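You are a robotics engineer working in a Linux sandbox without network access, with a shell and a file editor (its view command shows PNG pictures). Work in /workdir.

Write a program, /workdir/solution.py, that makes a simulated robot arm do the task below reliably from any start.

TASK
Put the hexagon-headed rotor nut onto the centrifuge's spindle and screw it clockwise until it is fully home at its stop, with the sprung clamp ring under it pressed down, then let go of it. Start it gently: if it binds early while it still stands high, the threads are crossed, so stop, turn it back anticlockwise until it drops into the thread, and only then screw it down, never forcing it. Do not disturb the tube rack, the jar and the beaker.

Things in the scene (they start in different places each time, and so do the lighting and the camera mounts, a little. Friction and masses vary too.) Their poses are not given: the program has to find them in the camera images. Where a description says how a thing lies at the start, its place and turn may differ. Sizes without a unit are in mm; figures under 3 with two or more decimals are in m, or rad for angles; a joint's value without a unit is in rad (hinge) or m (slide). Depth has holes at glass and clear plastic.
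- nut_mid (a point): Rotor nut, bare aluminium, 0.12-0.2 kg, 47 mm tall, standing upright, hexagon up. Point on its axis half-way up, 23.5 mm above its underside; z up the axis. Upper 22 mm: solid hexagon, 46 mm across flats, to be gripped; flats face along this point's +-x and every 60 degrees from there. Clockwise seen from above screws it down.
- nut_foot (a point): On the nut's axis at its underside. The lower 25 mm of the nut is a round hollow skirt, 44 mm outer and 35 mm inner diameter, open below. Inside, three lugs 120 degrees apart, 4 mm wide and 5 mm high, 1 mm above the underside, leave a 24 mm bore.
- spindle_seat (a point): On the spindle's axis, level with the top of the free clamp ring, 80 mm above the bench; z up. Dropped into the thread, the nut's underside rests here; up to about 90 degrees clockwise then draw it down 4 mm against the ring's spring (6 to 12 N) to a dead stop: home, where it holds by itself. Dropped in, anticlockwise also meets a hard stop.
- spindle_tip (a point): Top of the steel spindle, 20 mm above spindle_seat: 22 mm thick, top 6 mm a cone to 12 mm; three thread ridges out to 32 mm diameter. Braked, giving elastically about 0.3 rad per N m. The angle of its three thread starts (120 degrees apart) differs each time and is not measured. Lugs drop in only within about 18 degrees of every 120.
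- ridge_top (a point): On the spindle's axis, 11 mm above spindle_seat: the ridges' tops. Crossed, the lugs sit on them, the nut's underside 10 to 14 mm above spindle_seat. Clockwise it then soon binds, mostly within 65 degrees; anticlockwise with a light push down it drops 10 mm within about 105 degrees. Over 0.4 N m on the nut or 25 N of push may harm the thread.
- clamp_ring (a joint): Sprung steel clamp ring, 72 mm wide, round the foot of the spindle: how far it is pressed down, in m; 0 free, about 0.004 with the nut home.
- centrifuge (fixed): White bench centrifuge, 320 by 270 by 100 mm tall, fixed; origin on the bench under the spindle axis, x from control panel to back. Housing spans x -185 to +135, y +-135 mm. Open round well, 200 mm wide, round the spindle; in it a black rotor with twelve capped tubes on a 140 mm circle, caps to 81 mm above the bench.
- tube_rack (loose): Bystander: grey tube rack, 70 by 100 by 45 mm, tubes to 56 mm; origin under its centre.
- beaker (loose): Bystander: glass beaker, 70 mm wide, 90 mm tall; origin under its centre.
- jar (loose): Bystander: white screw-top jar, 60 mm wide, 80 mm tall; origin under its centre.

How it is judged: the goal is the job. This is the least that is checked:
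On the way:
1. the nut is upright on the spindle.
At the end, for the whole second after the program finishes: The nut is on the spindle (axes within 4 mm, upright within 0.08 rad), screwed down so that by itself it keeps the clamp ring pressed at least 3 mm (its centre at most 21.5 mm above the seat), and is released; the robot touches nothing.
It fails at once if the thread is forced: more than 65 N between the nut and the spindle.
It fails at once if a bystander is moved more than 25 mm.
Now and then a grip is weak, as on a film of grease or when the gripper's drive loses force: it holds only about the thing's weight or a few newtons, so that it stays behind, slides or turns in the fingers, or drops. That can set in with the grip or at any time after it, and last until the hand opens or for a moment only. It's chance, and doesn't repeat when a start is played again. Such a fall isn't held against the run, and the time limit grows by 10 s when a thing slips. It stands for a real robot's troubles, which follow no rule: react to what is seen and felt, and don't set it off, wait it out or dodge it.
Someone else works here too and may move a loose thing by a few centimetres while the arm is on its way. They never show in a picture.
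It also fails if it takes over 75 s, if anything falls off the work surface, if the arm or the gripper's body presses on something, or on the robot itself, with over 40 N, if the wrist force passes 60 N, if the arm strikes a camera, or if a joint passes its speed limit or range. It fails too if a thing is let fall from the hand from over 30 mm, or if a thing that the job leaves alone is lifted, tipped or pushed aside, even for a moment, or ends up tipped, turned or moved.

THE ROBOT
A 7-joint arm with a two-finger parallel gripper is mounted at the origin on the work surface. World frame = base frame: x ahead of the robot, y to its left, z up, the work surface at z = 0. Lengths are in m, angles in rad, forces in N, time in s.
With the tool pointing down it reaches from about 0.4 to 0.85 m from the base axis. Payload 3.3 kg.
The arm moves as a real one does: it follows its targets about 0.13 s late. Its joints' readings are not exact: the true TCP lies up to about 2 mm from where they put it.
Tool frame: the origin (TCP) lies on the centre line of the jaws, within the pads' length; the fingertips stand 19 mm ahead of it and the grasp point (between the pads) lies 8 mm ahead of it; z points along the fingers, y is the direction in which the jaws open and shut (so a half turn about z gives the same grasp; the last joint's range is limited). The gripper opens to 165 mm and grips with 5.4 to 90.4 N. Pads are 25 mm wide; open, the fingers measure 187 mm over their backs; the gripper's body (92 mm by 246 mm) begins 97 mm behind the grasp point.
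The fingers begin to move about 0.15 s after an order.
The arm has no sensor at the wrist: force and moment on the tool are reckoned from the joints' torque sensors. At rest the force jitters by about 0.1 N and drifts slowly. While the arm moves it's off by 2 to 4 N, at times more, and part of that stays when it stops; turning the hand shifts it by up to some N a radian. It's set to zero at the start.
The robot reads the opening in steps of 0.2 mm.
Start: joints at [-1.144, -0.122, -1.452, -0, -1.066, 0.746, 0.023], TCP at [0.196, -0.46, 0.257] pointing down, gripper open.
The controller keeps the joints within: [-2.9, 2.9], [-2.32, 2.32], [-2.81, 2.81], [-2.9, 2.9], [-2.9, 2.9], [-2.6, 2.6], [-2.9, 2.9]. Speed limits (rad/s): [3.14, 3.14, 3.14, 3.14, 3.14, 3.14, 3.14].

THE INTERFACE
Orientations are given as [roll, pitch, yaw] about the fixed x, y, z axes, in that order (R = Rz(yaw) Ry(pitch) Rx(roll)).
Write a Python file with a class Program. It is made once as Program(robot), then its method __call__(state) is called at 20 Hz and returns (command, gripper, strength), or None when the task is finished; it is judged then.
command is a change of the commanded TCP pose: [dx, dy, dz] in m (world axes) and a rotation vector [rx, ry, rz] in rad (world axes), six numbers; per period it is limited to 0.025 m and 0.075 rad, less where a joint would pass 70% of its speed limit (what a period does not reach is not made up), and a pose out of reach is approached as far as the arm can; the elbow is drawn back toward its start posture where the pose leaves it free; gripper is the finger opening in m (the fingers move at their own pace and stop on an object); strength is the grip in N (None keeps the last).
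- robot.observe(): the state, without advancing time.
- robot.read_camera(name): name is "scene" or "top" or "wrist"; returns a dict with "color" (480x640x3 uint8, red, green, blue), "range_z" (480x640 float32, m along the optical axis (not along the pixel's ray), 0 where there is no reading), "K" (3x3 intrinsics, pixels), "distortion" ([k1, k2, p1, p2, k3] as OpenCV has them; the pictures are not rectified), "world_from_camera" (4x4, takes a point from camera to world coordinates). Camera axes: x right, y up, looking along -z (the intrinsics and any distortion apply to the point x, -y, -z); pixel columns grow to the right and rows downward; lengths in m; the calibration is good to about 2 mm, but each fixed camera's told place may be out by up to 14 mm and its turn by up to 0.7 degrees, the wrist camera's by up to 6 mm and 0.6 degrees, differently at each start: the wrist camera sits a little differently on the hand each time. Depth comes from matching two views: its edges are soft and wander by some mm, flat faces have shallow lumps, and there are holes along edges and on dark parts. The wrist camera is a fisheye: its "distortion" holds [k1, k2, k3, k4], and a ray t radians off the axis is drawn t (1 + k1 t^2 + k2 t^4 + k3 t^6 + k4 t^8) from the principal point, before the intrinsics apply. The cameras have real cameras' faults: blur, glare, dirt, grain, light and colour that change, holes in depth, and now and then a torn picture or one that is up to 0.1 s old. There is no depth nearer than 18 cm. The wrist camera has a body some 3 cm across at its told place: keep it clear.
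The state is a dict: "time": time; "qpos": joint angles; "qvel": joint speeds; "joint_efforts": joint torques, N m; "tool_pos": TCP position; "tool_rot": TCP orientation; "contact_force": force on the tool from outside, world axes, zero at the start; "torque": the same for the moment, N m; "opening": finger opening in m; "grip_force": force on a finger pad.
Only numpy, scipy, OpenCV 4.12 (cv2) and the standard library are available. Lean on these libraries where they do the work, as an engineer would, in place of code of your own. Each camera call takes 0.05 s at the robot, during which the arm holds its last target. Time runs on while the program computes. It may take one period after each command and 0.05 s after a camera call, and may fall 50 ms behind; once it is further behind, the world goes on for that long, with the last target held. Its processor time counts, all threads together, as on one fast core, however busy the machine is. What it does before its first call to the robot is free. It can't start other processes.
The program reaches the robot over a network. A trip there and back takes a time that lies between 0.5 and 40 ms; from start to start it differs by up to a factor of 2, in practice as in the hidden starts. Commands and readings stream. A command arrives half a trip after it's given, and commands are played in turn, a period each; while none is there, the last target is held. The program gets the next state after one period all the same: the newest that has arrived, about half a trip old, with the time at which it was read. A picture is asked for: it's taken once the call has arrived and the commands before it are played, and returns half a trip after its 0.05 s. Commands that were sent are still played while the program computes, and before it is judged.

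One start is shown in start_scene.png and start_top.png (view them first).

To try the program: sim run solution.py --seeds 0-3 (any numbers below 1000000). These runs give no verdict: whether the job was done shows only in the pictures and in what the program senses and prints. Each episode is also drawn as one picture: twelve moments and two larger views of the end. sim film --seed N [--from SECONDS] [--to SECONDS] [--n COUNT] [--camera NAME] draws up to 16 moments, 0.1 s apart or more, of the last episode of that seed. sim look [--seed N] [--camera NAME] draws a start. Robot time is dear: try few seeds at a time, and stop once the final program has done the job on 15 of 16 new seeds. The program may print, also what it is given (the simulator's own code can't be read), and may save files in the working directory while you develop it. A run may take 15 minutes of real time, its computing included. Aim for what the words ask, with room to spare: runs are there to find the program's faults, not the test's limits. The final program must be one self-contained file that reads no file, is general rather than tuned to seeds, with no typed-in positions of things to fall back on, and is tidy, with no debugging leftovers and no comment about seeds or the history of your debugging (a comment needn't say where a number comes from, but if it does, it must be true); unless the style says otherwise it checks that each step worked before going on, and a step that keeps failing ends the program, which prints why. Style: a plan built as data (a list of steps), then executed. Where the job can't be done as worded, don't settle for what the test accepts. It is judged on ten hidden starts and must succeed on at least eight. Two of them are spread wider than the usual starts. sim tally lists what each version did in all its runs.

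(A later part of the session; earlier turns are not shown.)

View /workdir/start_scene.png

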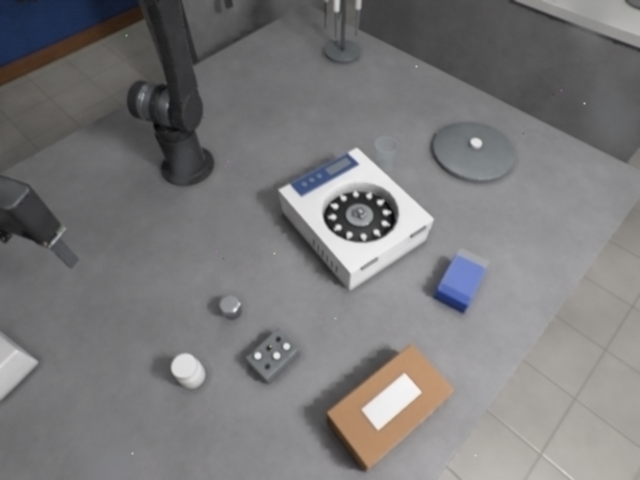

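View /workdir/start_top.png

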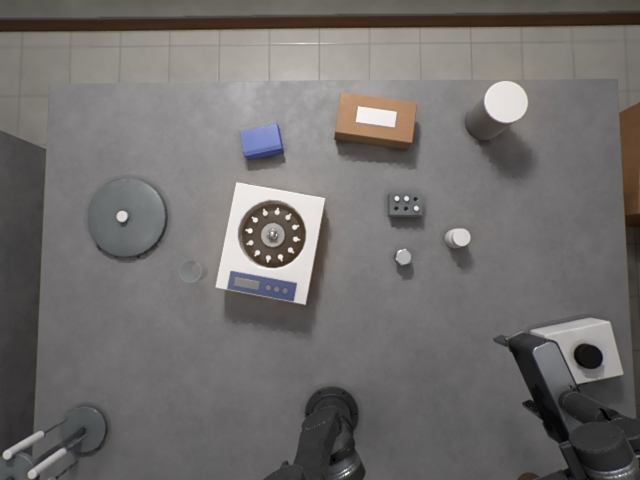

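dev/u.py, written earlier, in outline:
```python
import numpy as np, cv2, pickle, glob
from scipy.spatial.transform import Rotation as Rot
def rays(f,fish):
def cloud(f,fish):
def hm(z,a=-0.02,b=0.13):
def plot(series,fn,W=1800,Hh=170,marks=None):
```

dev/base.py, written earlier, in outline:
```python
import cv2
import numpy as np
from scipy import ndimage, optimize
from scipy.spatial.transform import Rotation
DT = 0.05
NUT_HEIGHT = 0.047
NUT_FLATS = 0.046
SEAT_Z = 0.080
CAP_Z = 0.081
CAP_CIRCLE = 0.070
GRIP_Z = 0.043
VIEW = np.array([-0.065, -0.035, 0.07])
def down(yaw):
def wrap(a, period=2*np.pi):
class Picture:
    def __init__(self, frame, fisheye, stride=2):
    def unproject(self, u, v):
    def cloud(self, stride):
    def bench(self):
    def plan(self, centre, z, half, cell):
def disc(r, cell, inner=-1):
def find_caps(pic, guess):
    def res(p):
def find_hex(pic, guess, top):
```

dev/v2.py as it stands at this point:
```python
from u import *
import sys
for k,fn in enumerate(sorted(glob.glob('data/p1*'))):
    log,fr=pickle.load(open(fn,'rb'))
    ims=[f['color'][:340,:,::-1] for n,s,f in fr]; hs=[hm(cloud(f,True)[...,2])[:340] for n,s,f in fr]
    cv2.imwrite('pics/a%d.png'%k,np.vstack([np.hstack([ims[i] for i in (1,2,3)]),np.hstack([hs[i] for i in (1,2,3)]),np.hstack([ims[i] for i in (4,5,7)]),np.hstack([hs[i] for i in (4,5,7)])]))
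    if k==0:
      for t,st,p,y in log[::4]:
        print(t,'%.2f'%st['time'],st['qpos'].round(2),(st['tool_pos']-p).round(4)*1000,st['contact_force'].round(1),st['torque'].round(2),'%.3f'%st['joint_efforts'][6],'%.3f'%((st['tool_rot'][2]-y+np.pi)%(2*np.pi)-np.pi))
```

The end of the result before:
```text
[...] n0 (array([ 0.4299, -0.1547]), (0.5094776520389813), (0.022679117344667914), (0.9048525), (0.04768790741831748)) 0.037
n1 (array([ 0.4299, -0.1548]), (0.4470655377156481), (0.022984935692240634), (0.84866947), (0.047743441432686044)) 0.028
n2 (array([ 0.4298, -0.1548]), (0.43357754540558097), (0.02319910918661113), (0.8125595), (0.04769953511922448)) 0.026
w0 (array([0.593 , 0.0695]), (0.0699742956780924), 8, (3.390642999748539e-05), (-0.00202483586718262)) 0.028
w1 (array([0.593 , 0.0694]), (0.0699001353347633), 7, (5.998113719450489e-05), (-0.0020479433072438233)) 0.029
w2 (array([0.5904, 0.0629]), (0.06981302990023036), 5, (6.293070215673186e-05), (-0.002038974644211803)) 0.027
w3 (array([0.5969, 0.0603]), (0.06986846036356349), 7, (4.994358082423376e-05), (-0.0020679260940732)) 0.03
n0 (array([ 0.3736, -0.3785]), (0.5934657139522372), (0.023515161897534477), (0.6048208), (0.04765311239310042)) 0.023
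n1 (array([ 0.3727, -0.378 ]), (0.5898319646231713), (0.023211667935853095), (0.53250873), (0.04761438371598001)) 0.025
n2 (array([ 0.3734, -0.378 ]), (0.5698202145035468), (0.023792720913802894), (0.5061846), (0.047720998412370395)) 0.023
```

```bash
cd /workdir; (cat dev/s1.py dev/base.py; cat <<'E'
import pickle,os
class Program:
    def __init__(s, robot):
        s.r=robot; s.g=s.run(); s.log=[]; s.fr=[]; s.op=0.165; s.tag=''; s.str=30.
    def __call__(s, st):
        s.st=st
        c=next(s.g,None)
        if c is None:
            pickle.dump((s.log,s.fr),open('/workdir/data/p2_%d.pkl'%os.getpid(),'wb')); return None
        s.log.append((s.tag,st,s.p.copy(),s.yaw))
        return c,s.op,s.str
    def to(s,p,yaw):
        R=down(yaw); c=np.r_[p-s.p,(R*s.R.inv()).as_rotvec()]; s.p=np.array(p);s.R=R;s.yaw=yaw; return c
    def move(s,p,yaw,v=0.35,w=1.3):
        p=np.array(p);p0,y0=s.p,s.yaw;n=int(max(np.linalg.norm(p-p0)/v,abs(yaw-y0)/w,0.4)*1.5*20)
        for k in range(1,n+1):
            t=k/n;a=t*t*(3-2*t); yield s.to(p0+a*(p-p0),y0+a*(yaw-y0))
    def wait(s,t):
        for _ in range(int(t*20)): yield np.zeros(6)
    def snap(s,name):
        yield from s.wait(0.5)
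        f=s.r.read_camera('wrist');s.fr.append((name,s.st,f));return Picture(f,True)
    def fix(s):
        yield from s.wait(0.5)
        e=s.st['tool_pos']-s.p; R=Rotation.from_euler('xyz',s.st['tool_rot']); print('err',e.round(4),(R*s.R.inv()).as_rotvec().round(4))
        return e,R
    def run(s):
        s.p=s.st['tool_pos'].copy();s.R=Rot.from_euler('xyz',s.st['tool_rot']);s.yaw=s.st['tool_rot'][2]
        P,_=level(pts(s.r.read_camera('top'),False));w,n=scores(hmap(P));w=peak(w)[0];n=peak(n)[0]
        y=np.arctan2(w[1],w[0])+np.pi;yw=y
        s.tag='go';m=[];Rs=[]
        for yy in (y+np.pi/2,y-np.pi/2):
            yield from s.move(np.r_[w,CAP_Z]-down(yy).apply(VIEW),yy)
            if not m:
                e,R=yield from s.fix(); s.p=s.p+e; s.R=R
            pic=yield from s.snap('w'); r=find_caps(pic,w);print(r);m.append(r[0]);Rs.append(down(yy).as_matrix()[:2,:2]);s.tag='sweep'
        w=(m[0]+m[1])/2;e=Rs[0].T@(m[0]-w);print('w',w,'e',e)
        s.tag='nut'
        y=np.arctan2(n[1],n[0])+np.pi;s.op=0.085
        yield from s.move(np.r_[n,0.08]-down(y).apply(VIEW),y)
        for k in range(2):
            yield from s.move(np.r_[n,0.047]-down(y).apply(VIEW),y)
            pic=yield from s.snap('n');r=find_hex(pic,n,0.047);print(r);n=r[0]-down(y).as_matrix()[:2,:2]@e
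            y=y+wrap(r[1]-np.pi/2-y,np.pi/3)
        yield from s.move([*n,0.09],y);pic=yield from s.snap('n');r=find_hex(pic,n,0.047);print(r,r[0]-down(y).as_matrix()[:2,:2]@e-n)
        yield from s.move([*n,GRIP_Z],y,v=0.08);yield from s.snap('pre');yield from s.fix()
        s.tag='close';s.op=0.03;yield from s.wait(1);yield from s.snap('grip');print(s.st['opening'],s.st['grip_force'])
        s.tag='lift';yield from s.move([*n,GRIP_Z+0.115],y,v=0.15);yield from s.snap('lift')
        y=yw
        s.tag='carry';yield from s.move([*w,GRIP_Z+0.115],y,v=0.2);yield from s.move([*w,GRIP_Z+0.103],y,v=0.2);yield from s.snap('above');yield from s.fix()
        f0=s.st['contact_force'][2];s.tag='lower'
        while s.st['contact_force'][2]-f0<4 and s.p[2]>GRIP_Z+0.078: yield s.to(s.p-[0,0,0.0004],s.yaw)
        s.tag='rest';yield from s.wait(1);yield from s.snap('on')
        h=lambda:s.st['tool_pos'][2]-GRIP_Z-SEAT_Z
        def dz(F): return np.clip((s.st['contact_force'][2]-f0-F)*0.00006,-0.0005,0.0005)
        s.tag='ccw';print('h',h())
        while h()>0.006 and s.yaw<y+2.2: yield s.to(s.p+[0,0,dz(5)],s.yaw+0.015)
        s.tag='drop'
        for _ in range(40): yield s.to(s.p+[0,0,dz(5)],s.yaw)
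        yield from s.snap('in');print('h',h());s.tag='cw';s.str=14.;y1=s.yaw;o=s.st['opening']
        while h()<0.003 and s.yaw>y1-2.0 and s.st['opening']<o+0.0012: yield s.to(s.p+[0,0,dz(7)],s.yaw-0.012)
        s.tag='stop';yield from s.wait(0.6);print('h',h());s.tag='open';s.op=0.07;yield from s.wait(0.8);yield from s.snap('free')
        yield from s.move(np.r_[w,0.123]-down(s.yaw).apply([0,0,0.05]),s.yaw);yield from s.snap('end')
E
) > dev/probe2.py; time sim run dev/probe2.py --seeds 1,3 | sed 's/np.float..//g'
cat > dev/v6.py <<'E'
from u import *
import sys
for k,fn in enumerate(sys.argv[1:]):
    log,fr=pickle.load(open(fn,'rb'))
    i0=[l[0] for l in log].index('carry')+40;log=log[i0:]
    g=lambda n:np.array([l[1][n] for l in log])
    t=g('time');F=g('contact_force');T=g('torque');p=g('tool_pos');pc=np.array([l[2] for l in log]);yc=np.array([l[3] for l in log]);y=yc+(g('tool_rot')[:,2]-yc+np.pi)%(2*np.pi)-np.pi
    marks=[(t[i],log[i][0]) for i in range(1,len(log)) if log[i][0]!=log[i-1][0]]
    plot([('h',t,[np.minimum(p[:,2]-.123,.025)*1e3,np.minimum(pc[:,2]-.123,.025)*1e3]),('F',t,F.T),('Txy',t,T.T[:2]),('Tz,e7',t,[T[:,2],g('joint_efforts')[:,6]]),('yaw',t,[y,yc]),('yawerr',t,[y-yc]),('xy',t,((p-pc)[:,:2]*1e3).T),('open',t,[np.minimum(g('opening'),.049)*1e3]),('grip',t,[g('grip_force')])],'pics/a%d.png'%k,marks=marks,Hh=150)
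    ims=[cv2.resize(f['color'][190:330,220:380,::-1],None,fx=1.6,fy=1.6) for n,s,f in fr[-8:]];hs=[cv2.resize(hm(f['range_z'],0.17,0.25)[190:330,220:380],None,fx=1.6,fy=1.6) for n,s,f in fr[-8:]]
    cv2.imwrite('pics/b%d.png'%k,np.vstack([np.hstack(ims),np.hstack(hs)]))
E
python3 dev/v6.py data/p2*
```

```text
seed 1: ran (41.67 s, 0.05 s of it while the program computed)
  peaks (forces smoothed over 0.04 s; joint_speed as a share of its limit): {'wrist_N': 8.68, 'joint_speed': 0.48}
  printed:
    err [ 0.0002 -0.0001  0.0026] [0.0035 0.0012 0.0016]
    (array([0.58081455, 0.13180964]), (0.07017994371281121), 11, (0.0011775645084187755), (-0.0013732224963060784))
    (array([0.58824877, 0.14119195]), (0.07019121438516182), 12, (0.0012402520035910123), (-0.00183419605469759))
    w [0.58453166 0.13650079] e [0.0035635  0.00480888]
    (array([ 0.43014255, -0.15371042]), (0.4752361457028526), (0.02236269311077701), (0.9111957), (0.04766292573245353))
    (array([ 0.42825938, -0.15484416]), (0.46873122105189813), (0.02256869904887521), (0.92832226), (0.04774106801612772))
    (array([ 0.42905122, -0.15520148]), (0.41871499224071124), (0.02381598041202329), (0.62955916), (0.04778218477198252)) [ 0.0007594  -0.00037886]
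    err [ 0.0002 -0.0004 -0.    ] [-0.0003 -0.0002 -0.0012]
    0.045901 29.9837726354599
    err [ 0.0004 -0.0004 -0.0001] [-0.0001 -0.0006 -0.0012]
    h 0.007045474969179594
    h -0.0019195451772455047
    h -0.003980203247671885
seed 3: ran (44.26 s, 0.05 s of it while the program computed)
  peaks (forces smoothed over 0.04 s; joint_speed as a share of its limit): {'wrist_N': 6.33, 'joint_speed': 0.48}; upsets: ['nut was moved 25 mm at 0.8 s']
  printed:
    err [0.0002 0.     0.0026] [0.0035 0.001  0.0018]
    (array([0.60537886, 0.13407101]), (0.06991640904907402), 10, (0.0009110128537574013), (0.0014428101610529653))
    (array([0.60655595, 0.13623598]), (0.06993897124791036), 10, (0.00010203778540734924), (0.0009531979799474889))
    w [0.6059674  0.13515349] e [0.00093948 0.0007972 ]
    (array([ 0.32785537, -0.23554968]), (0.37420184776417187), (0.022848148968550645), (0.7855082), (0.04771321608233759))
    (array([ 0.32849188, -0.23521578]), (0.3785892354434985), (0.022536885909317118), (0.9220905), (0.04765135291557107))
    (array([ 0.33011282, -0.2364661 ]), (0.44061735924262524), (0.02481654495886554), (0.4991985), (0.04767593089770085)) [ 0.00162606 -0.00125205]
    err [ 0.0004 -0.0006 -0.    ] [-0.0004 -0.0004 -0.0014]
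    0.045901 29.95648831129074
    err [ 0.0003 -0.0004 -0.0002] [-0.0001 -0.0004 -0.0013]
    h -0.0018092591240680411
    h 9.53512933740408e-05
    h -0.0040046407320327715
seed 1 drawn, picture: /workdir/pics/film_7_1.png
seed 3 drawn, picture: /workdir/pics/film_7_3.png
2 run

real	0m53.175s
user	0m0.038s
sys	0m0.003s
```

View /workdir/pics/a0.png

View /workdir/pics/a1.png

View /workdir/pics/b0.png

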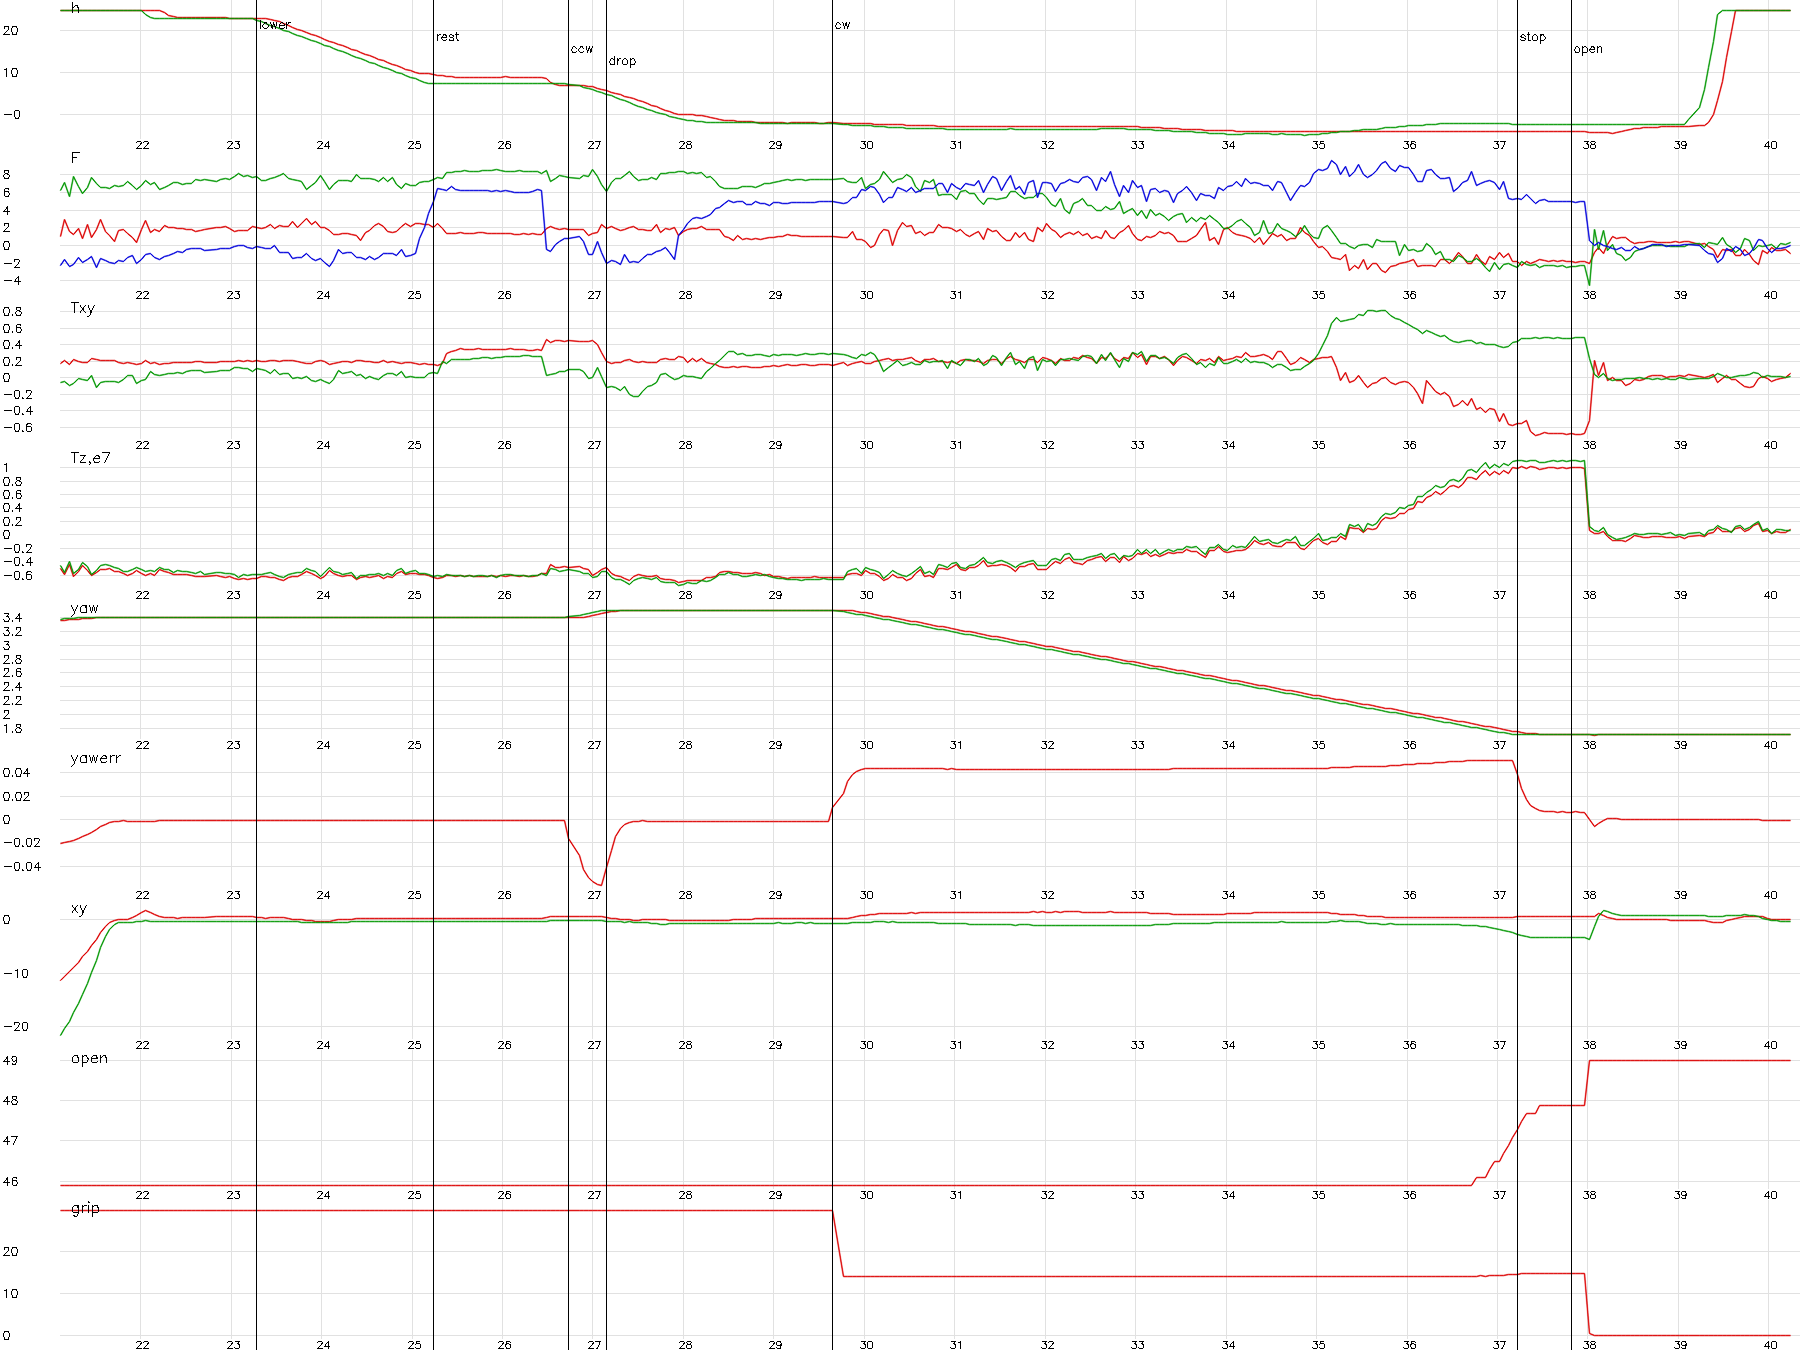

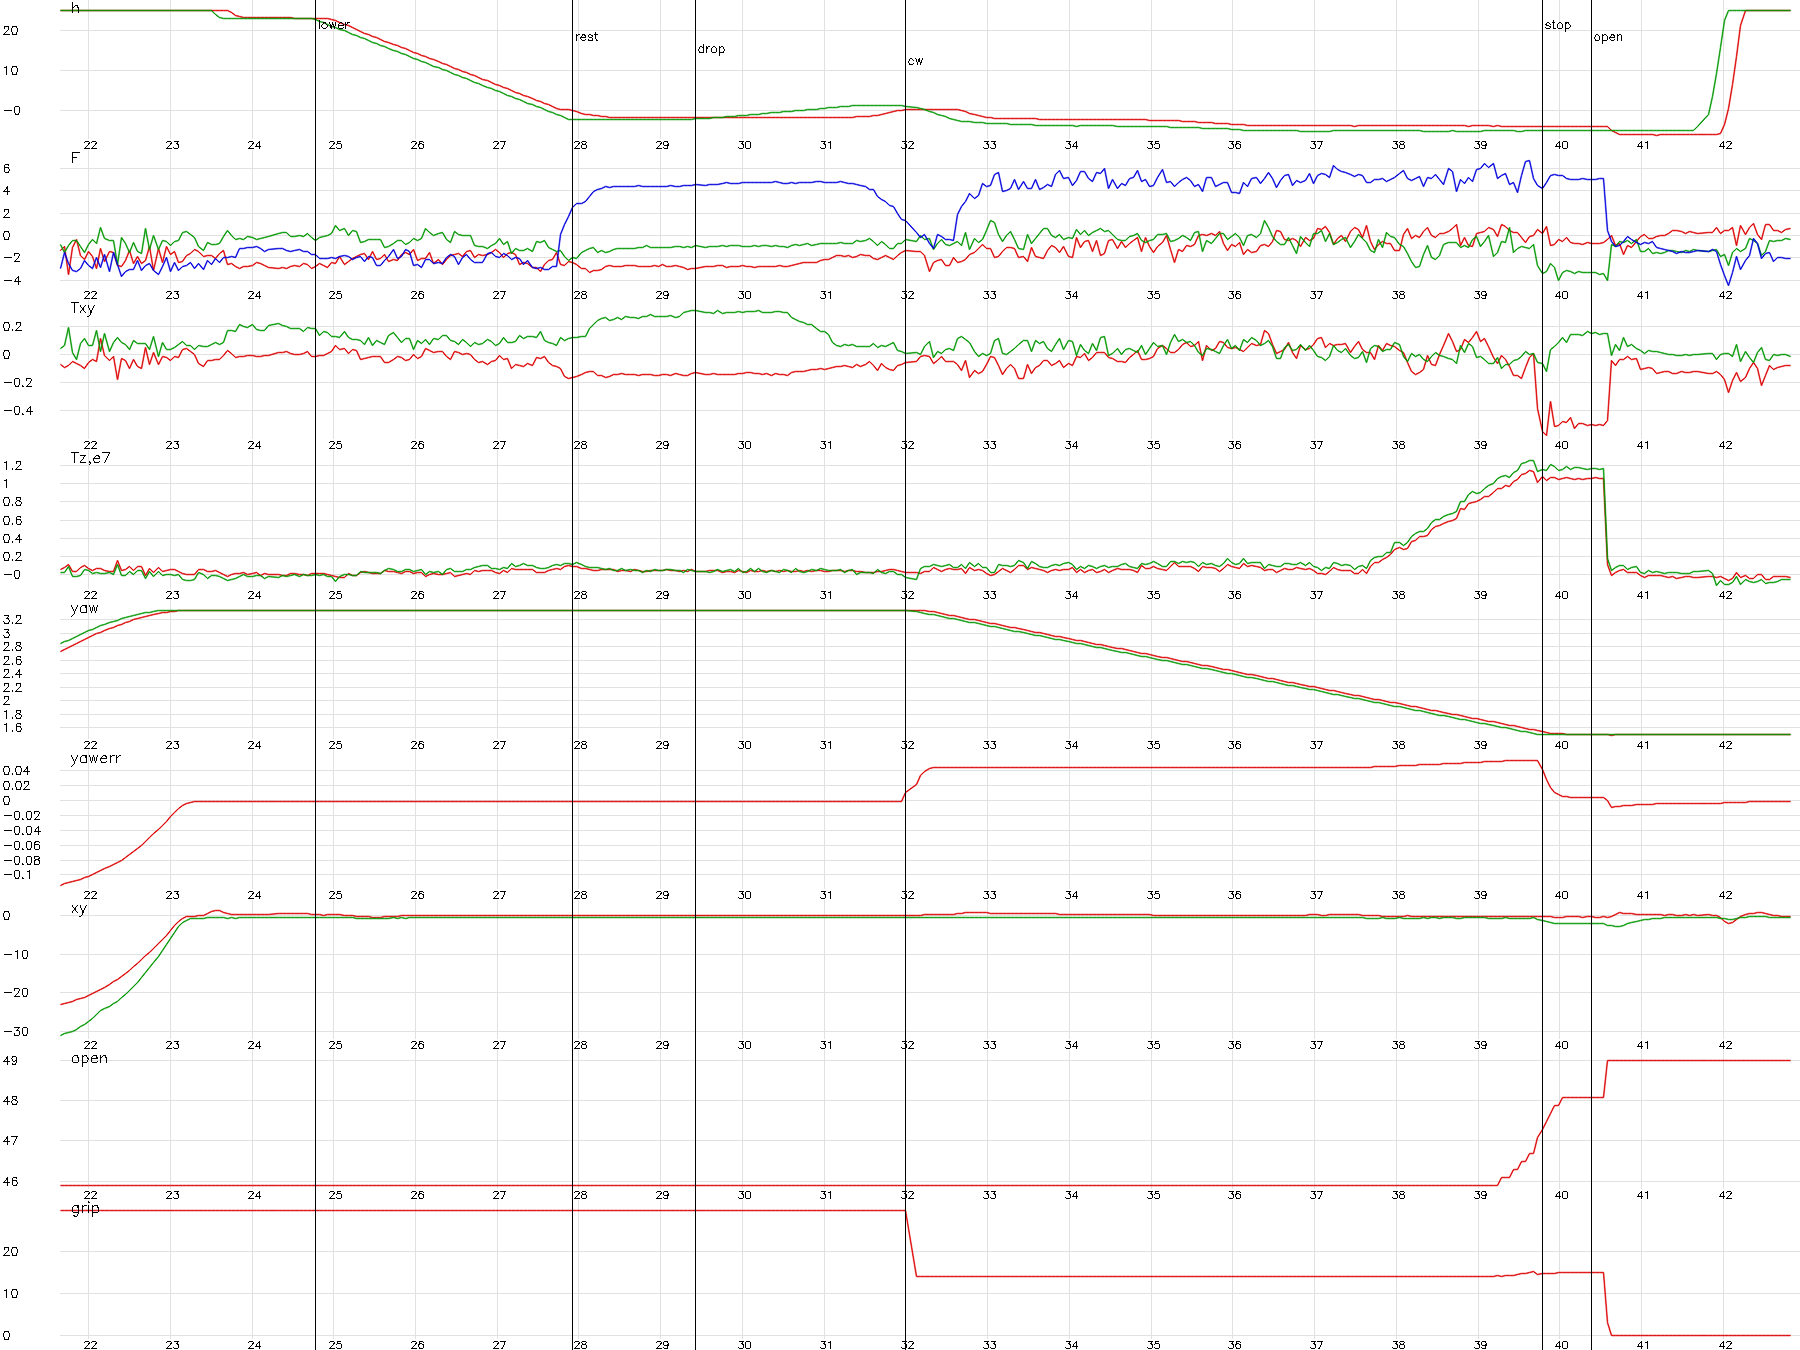

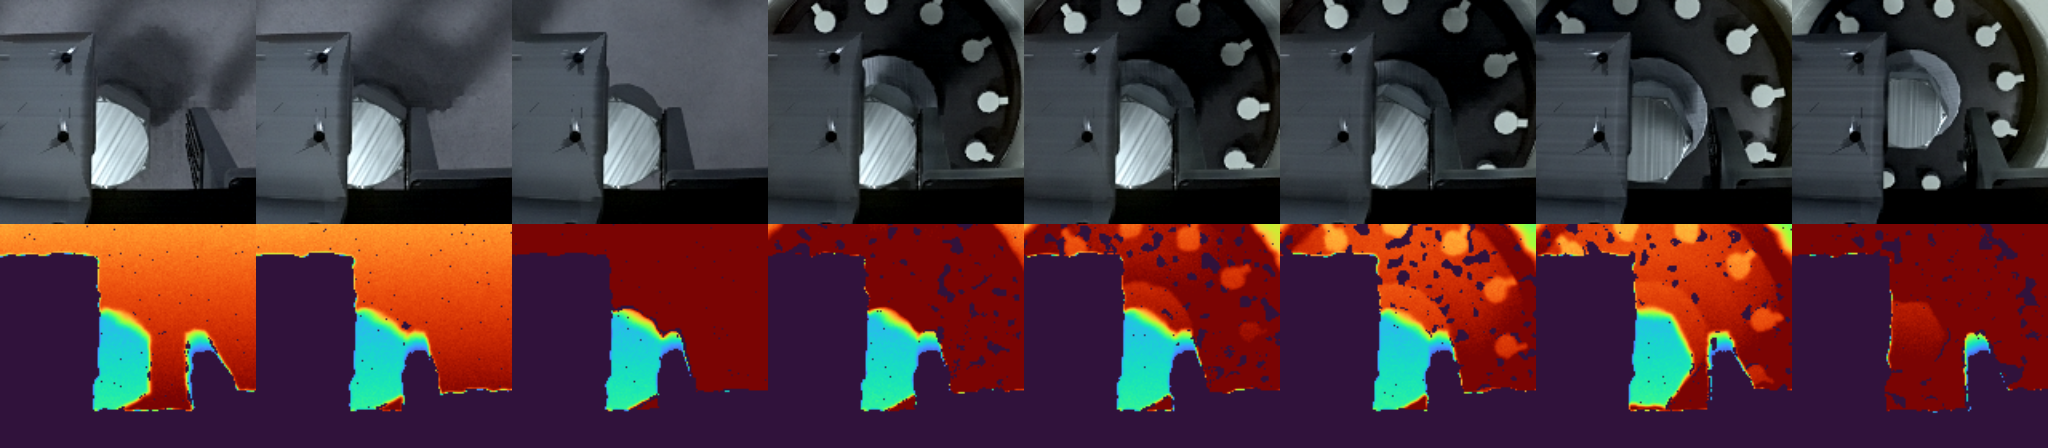

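```bash
cd /workdir; cat > dev/v7.py <<'E'
from u import *
import sys
S=[]
for k,fn in enumerate(sys.argv[1:]):
    log,fr=pickle.load(open(fn,'rb'))
    tags=np.array([l[0] for l in log])
    g=lambda n:np.array([l[1][n] for l in log])
    t=g('time');F=g('contact_force');T=g('torque');R=Rot.from_euler('xyz',g('tool_rot'));Ft=R.inv().apply(F);Tt=R.inv().apply(T)
    yc=np.array([l[3] for l in log]);y=yc+(g('tool_rot')[:,2]-yc+np.pi)%(2*np.pi)-np.pi
    free=np.isin(tags,['go','sweep','nut'])
    A=np.c_[Ft[:,:2],np.ones(len(t))]
    c=np.linalg.lstsq(A[free],T[free,2],rcond=None)[0];r=T[:,2]-A@c;print(c,r[free].std())
    m=t>22
    w=g('qvel')[:,6]
    lag=np.r_[0,0,0,0,0,0,0,0,0,0,[y[i]-np.interp(t[i]-0.13,t,yc) for i in range(10,len(t))]]
    S+=[('Tz raw, corrected',t[m],[np.clip(T[m,2]-T[m,2][0],-.3,.8),np.clip(r[m],-.3,.8)]),('all corrected',t,[np.clip(r,-.2,.3)]),('yawerr',t[m],[np.clip((y-yc)[m],0.04,0.055)]),('qvel7',t[m],[np.clip(w[m],0.2,0.28)])]
    print(np.diff(t)[tags[1:]=='cw'][:40])
plot(S,'pics/a.png')
E
python3 dev/v7.py data/p2*
```

View /workdir/pics/a.png

```text
[ 0.0239 -0.079  -0.0074] 0.025955945909184444
[0.05   0.1167 0.05   0.05   0.05   0.05   0.05   0.05   0.05   0.05   0.05   0.05   0.05   0.05   0.05   0.05   0.05   0.05   0.05   0.05   0.05   0.05
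 0.05   0.05   0.05   0.05   0.05   0.05   0.05   0.05   0.05   0.05   0.05   0.05   0.05   0.05   0.05   0.05   0.05   0.05  ]
[ 0.0093 -0.0382 -0.002 ] 0.012887772812718393
[0.05   0.1333 0.05   0.05   0.05   0.05   0.05   0.05   0.05   0.05   0.05   0.05   0.05   0.05   0.05   0.05   0.05   0.05   0.05   0.05   0.05   0.05
 0.05   0.05   0.05   0.05   0.05   0.05   0.05   0.05   0.05   0.05   0.05   0.05   0.05   0.05   0.05   0.05   0.05   0.05  ]
```

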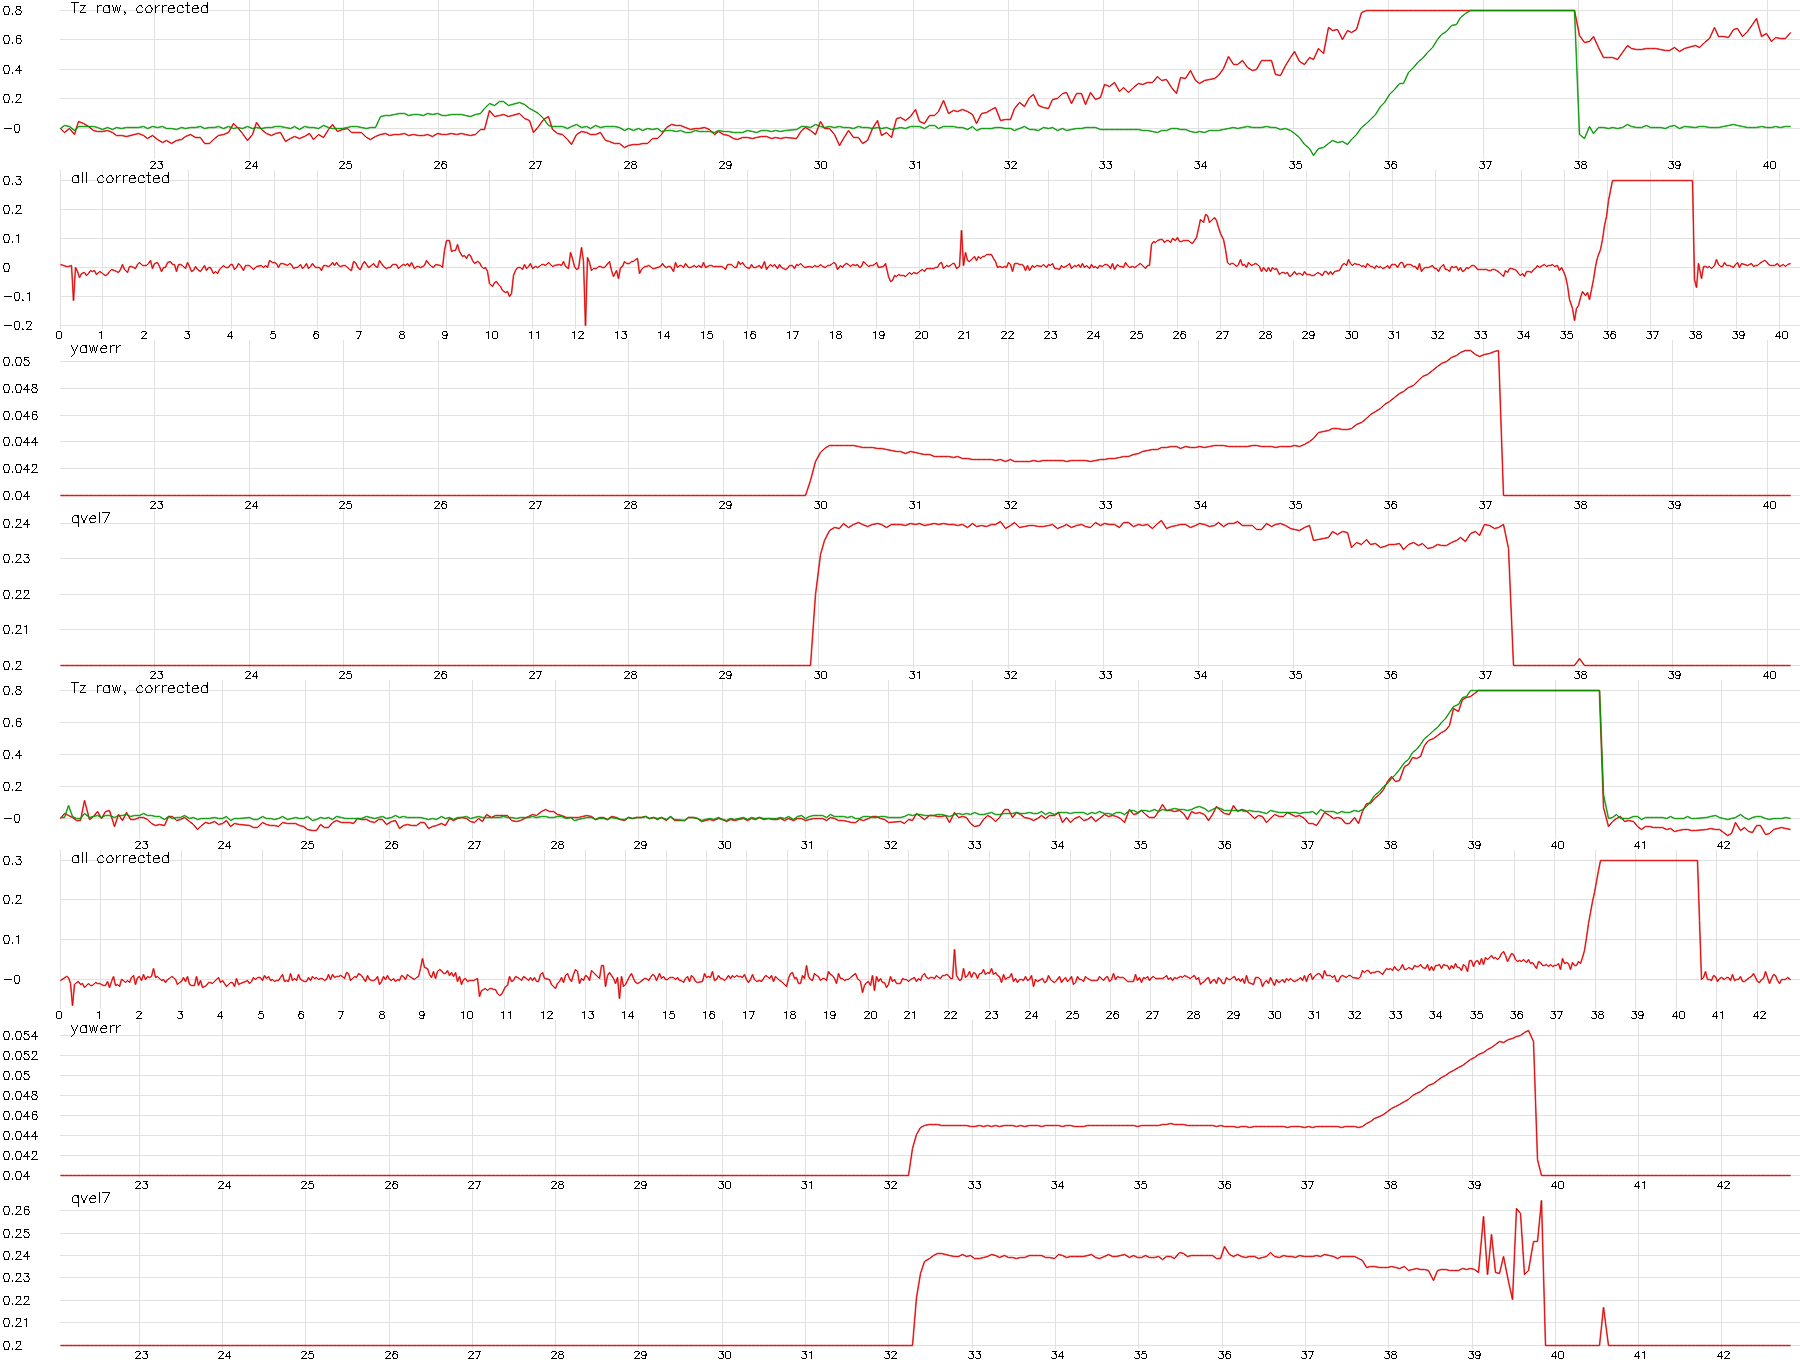

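```bash
cd /workdir; cat > dev/v8.py <<'E'
from u import *
import sys
S=[]
for k,fn in enumerate(sys.argv[1:]):
    log,fr=pickle.load(open(fn,'rb'))
    tags=np.array([l[0] for l in log])
    g=lambda n:np.array([l[1][n] for l in log])
    t=g('time');F=g('contact_force');T=g('torque');R=Rot.from_euler('xyz',g('tool_rot'));Ft=R.inv().apply(F)
    yc=np.array([l[3] for l in log]);q=g('qpos')
    free=np.isin(tags,['go','sweep','nut'])
    A=np.c_[Ft[:,:2],np.ones(len(t))]
    c=np.linalg.lstsq(A[free],T[free,2],rcond=None)[0];r=T[:,2]-A@c
    i=np.where(tags=='cw')[0]
    e=-(q[:,6]+yc)
    print('start',((e[i[:16]]-e[i[0]-1])/0.24).round(4))
    i=i[10:];e0=e[i[0]]
    print('slope', np.polyfit((e[i]-e0)[(r[i]>0.2)&(r[i]<0.8)],r[i][(r[i]>0.2)&(r[i]<0.8)],1))
    j=np.where(tags=='stop')[0];print('stop',(e[j]-e[i[0]-11]).round(5),r[j].round(2))
    S+=[('B',t[i],[np.clip((e[i]-e0)*130,-1,.6),np.clip(r[i],-1,.6)])]
    j=np.where(np.isin(tags,['lower','rest','ccw','drop']))[0]
    S+=[('static',t[j],[np.clip((e[j]-e[j[0]])*130,-.3,.3),r[j]])]
    for n,s,f in fr[-8:]:
        from base import *
        p=Picture(f,True);P=p.cloud(1);z0=p.bench()@[*s['tool_pos'][:2],1]
        Q=Rot.from_euler('xyz',s['tool_rot']).inv().apply(P-s['tool_pos']);m=(np.hypot(Q[:,0],Q[:,1])<0.016)&(np.abs(Q[:,2])<0.07)
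        cc=np.linalg.lstsq(np.c_[Q[m,:2],np.ones(m.sum())],Q[m,2],rcond=None)
        print(n,m.sum(),cc[0],np.sqrt(cc[1]/m.sum()),'top',(np.median(P[m,2])-z0).round(4),'range',np.round(f['range_z'][265,295],4))
plot(S,'pics/a.png',Hh=250)
E
python3 dev/v8.py data/p2*
```

View /workdir/pics/a.png

```text
start [0.0503 0.1    0.1426 0.1659 0.1779 0.1837 0.1867 0.1879 0.1885 0.1887 0.1888 0.1887 0.1888 0.1889 0.1888 0.1889]
slope [137.3981  -0.2762]
stop [0.0415 0.0295 0.0199 0.0145 0.0116 0.0102 0.0095 0.0092 0.0091 0.0089 0.009  0.009 ] [0.87 0.86 0.86 0.88 0.89 0.87 0.88 0.9  0.89 0.89 0.89 0.88]
pre 958 [-0.2415 -0.2808 -0.0033] [0.0075] top 0.0477 range 0.193
grip 953 [-0.2536 -0.2141 -0.0032] [0.0075] top 0.0478 range 0.1926
lift 941 [-0.2372 -0.2254 -0.003 ] [0.009] top 0.1629 range 0.1934
above 1072 [-0.9903 -0.6983  0.0006] [0.0193] top 0.1509 range 0.1931
on 989 [-0.4283 -0.4146 -0.0025] [0.0108] top 0.1348 range 0.1914
in 964 [-0.3335 -0.2388 -0.0028] [0.0083] top 0.1259 range 0.1917
free 918 [ 0.0018 -0.0735 -0.0031] [0.0017] top 0.124 range 0.1925
end 760 [ 0.052  -0.1692  0.0493] [0.0064] top 0.1241 range 0.2491
start [0.0501 0.0991 0.1463 0.1718 0.184  0.19   0.1929 0.1939 0.1941 0.1941 0.194  0.1938 0.1937 0.1938 0.1938 0.1938]
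slope [112.6005   0.0747]
stop [0.0433 0.0304 0.0197 0.0137 0.0104 0.0089 0.0083 0.0076 0.0076 0.0075 0.0075 0.0075] [1.12 1.11 1.07 1.08 1.08 1.08 1.1  1.07 1.07 1.07 1.06 1.08]
pre 475 [ 0.0043 -0.1964 -0.0081] [0.0017] top 0.0476 range 0.1906
grip 487 [ 0.0077 -0.196  -0.0083] [0.0018] top 0.0477 range 0.1899
lift 484 [-0.1938  0.0752 -0.0051] [0.0077] top 0.1626 range 0.1905
above 475 [ 0.0064 -0.1818 -0.008 ] [0.0016] top 0.1506 range 0.1894
on 476 [-0.0072 -0.2266 -0.0085] [0.0019] top 0.1257 range 0.1908
in 484 [ 0.0029 -0.2285 -0.0085] [0.0019] top 0.1275 range 0.1904
free 485 [ 0.0025 -0.1691 -0.0101] [0.0014] top 0.1236 range 0.1883
end 485 [ 0.0533 -0.2896  0.0449] [0.005] top 0.1236 range 0.2454
```

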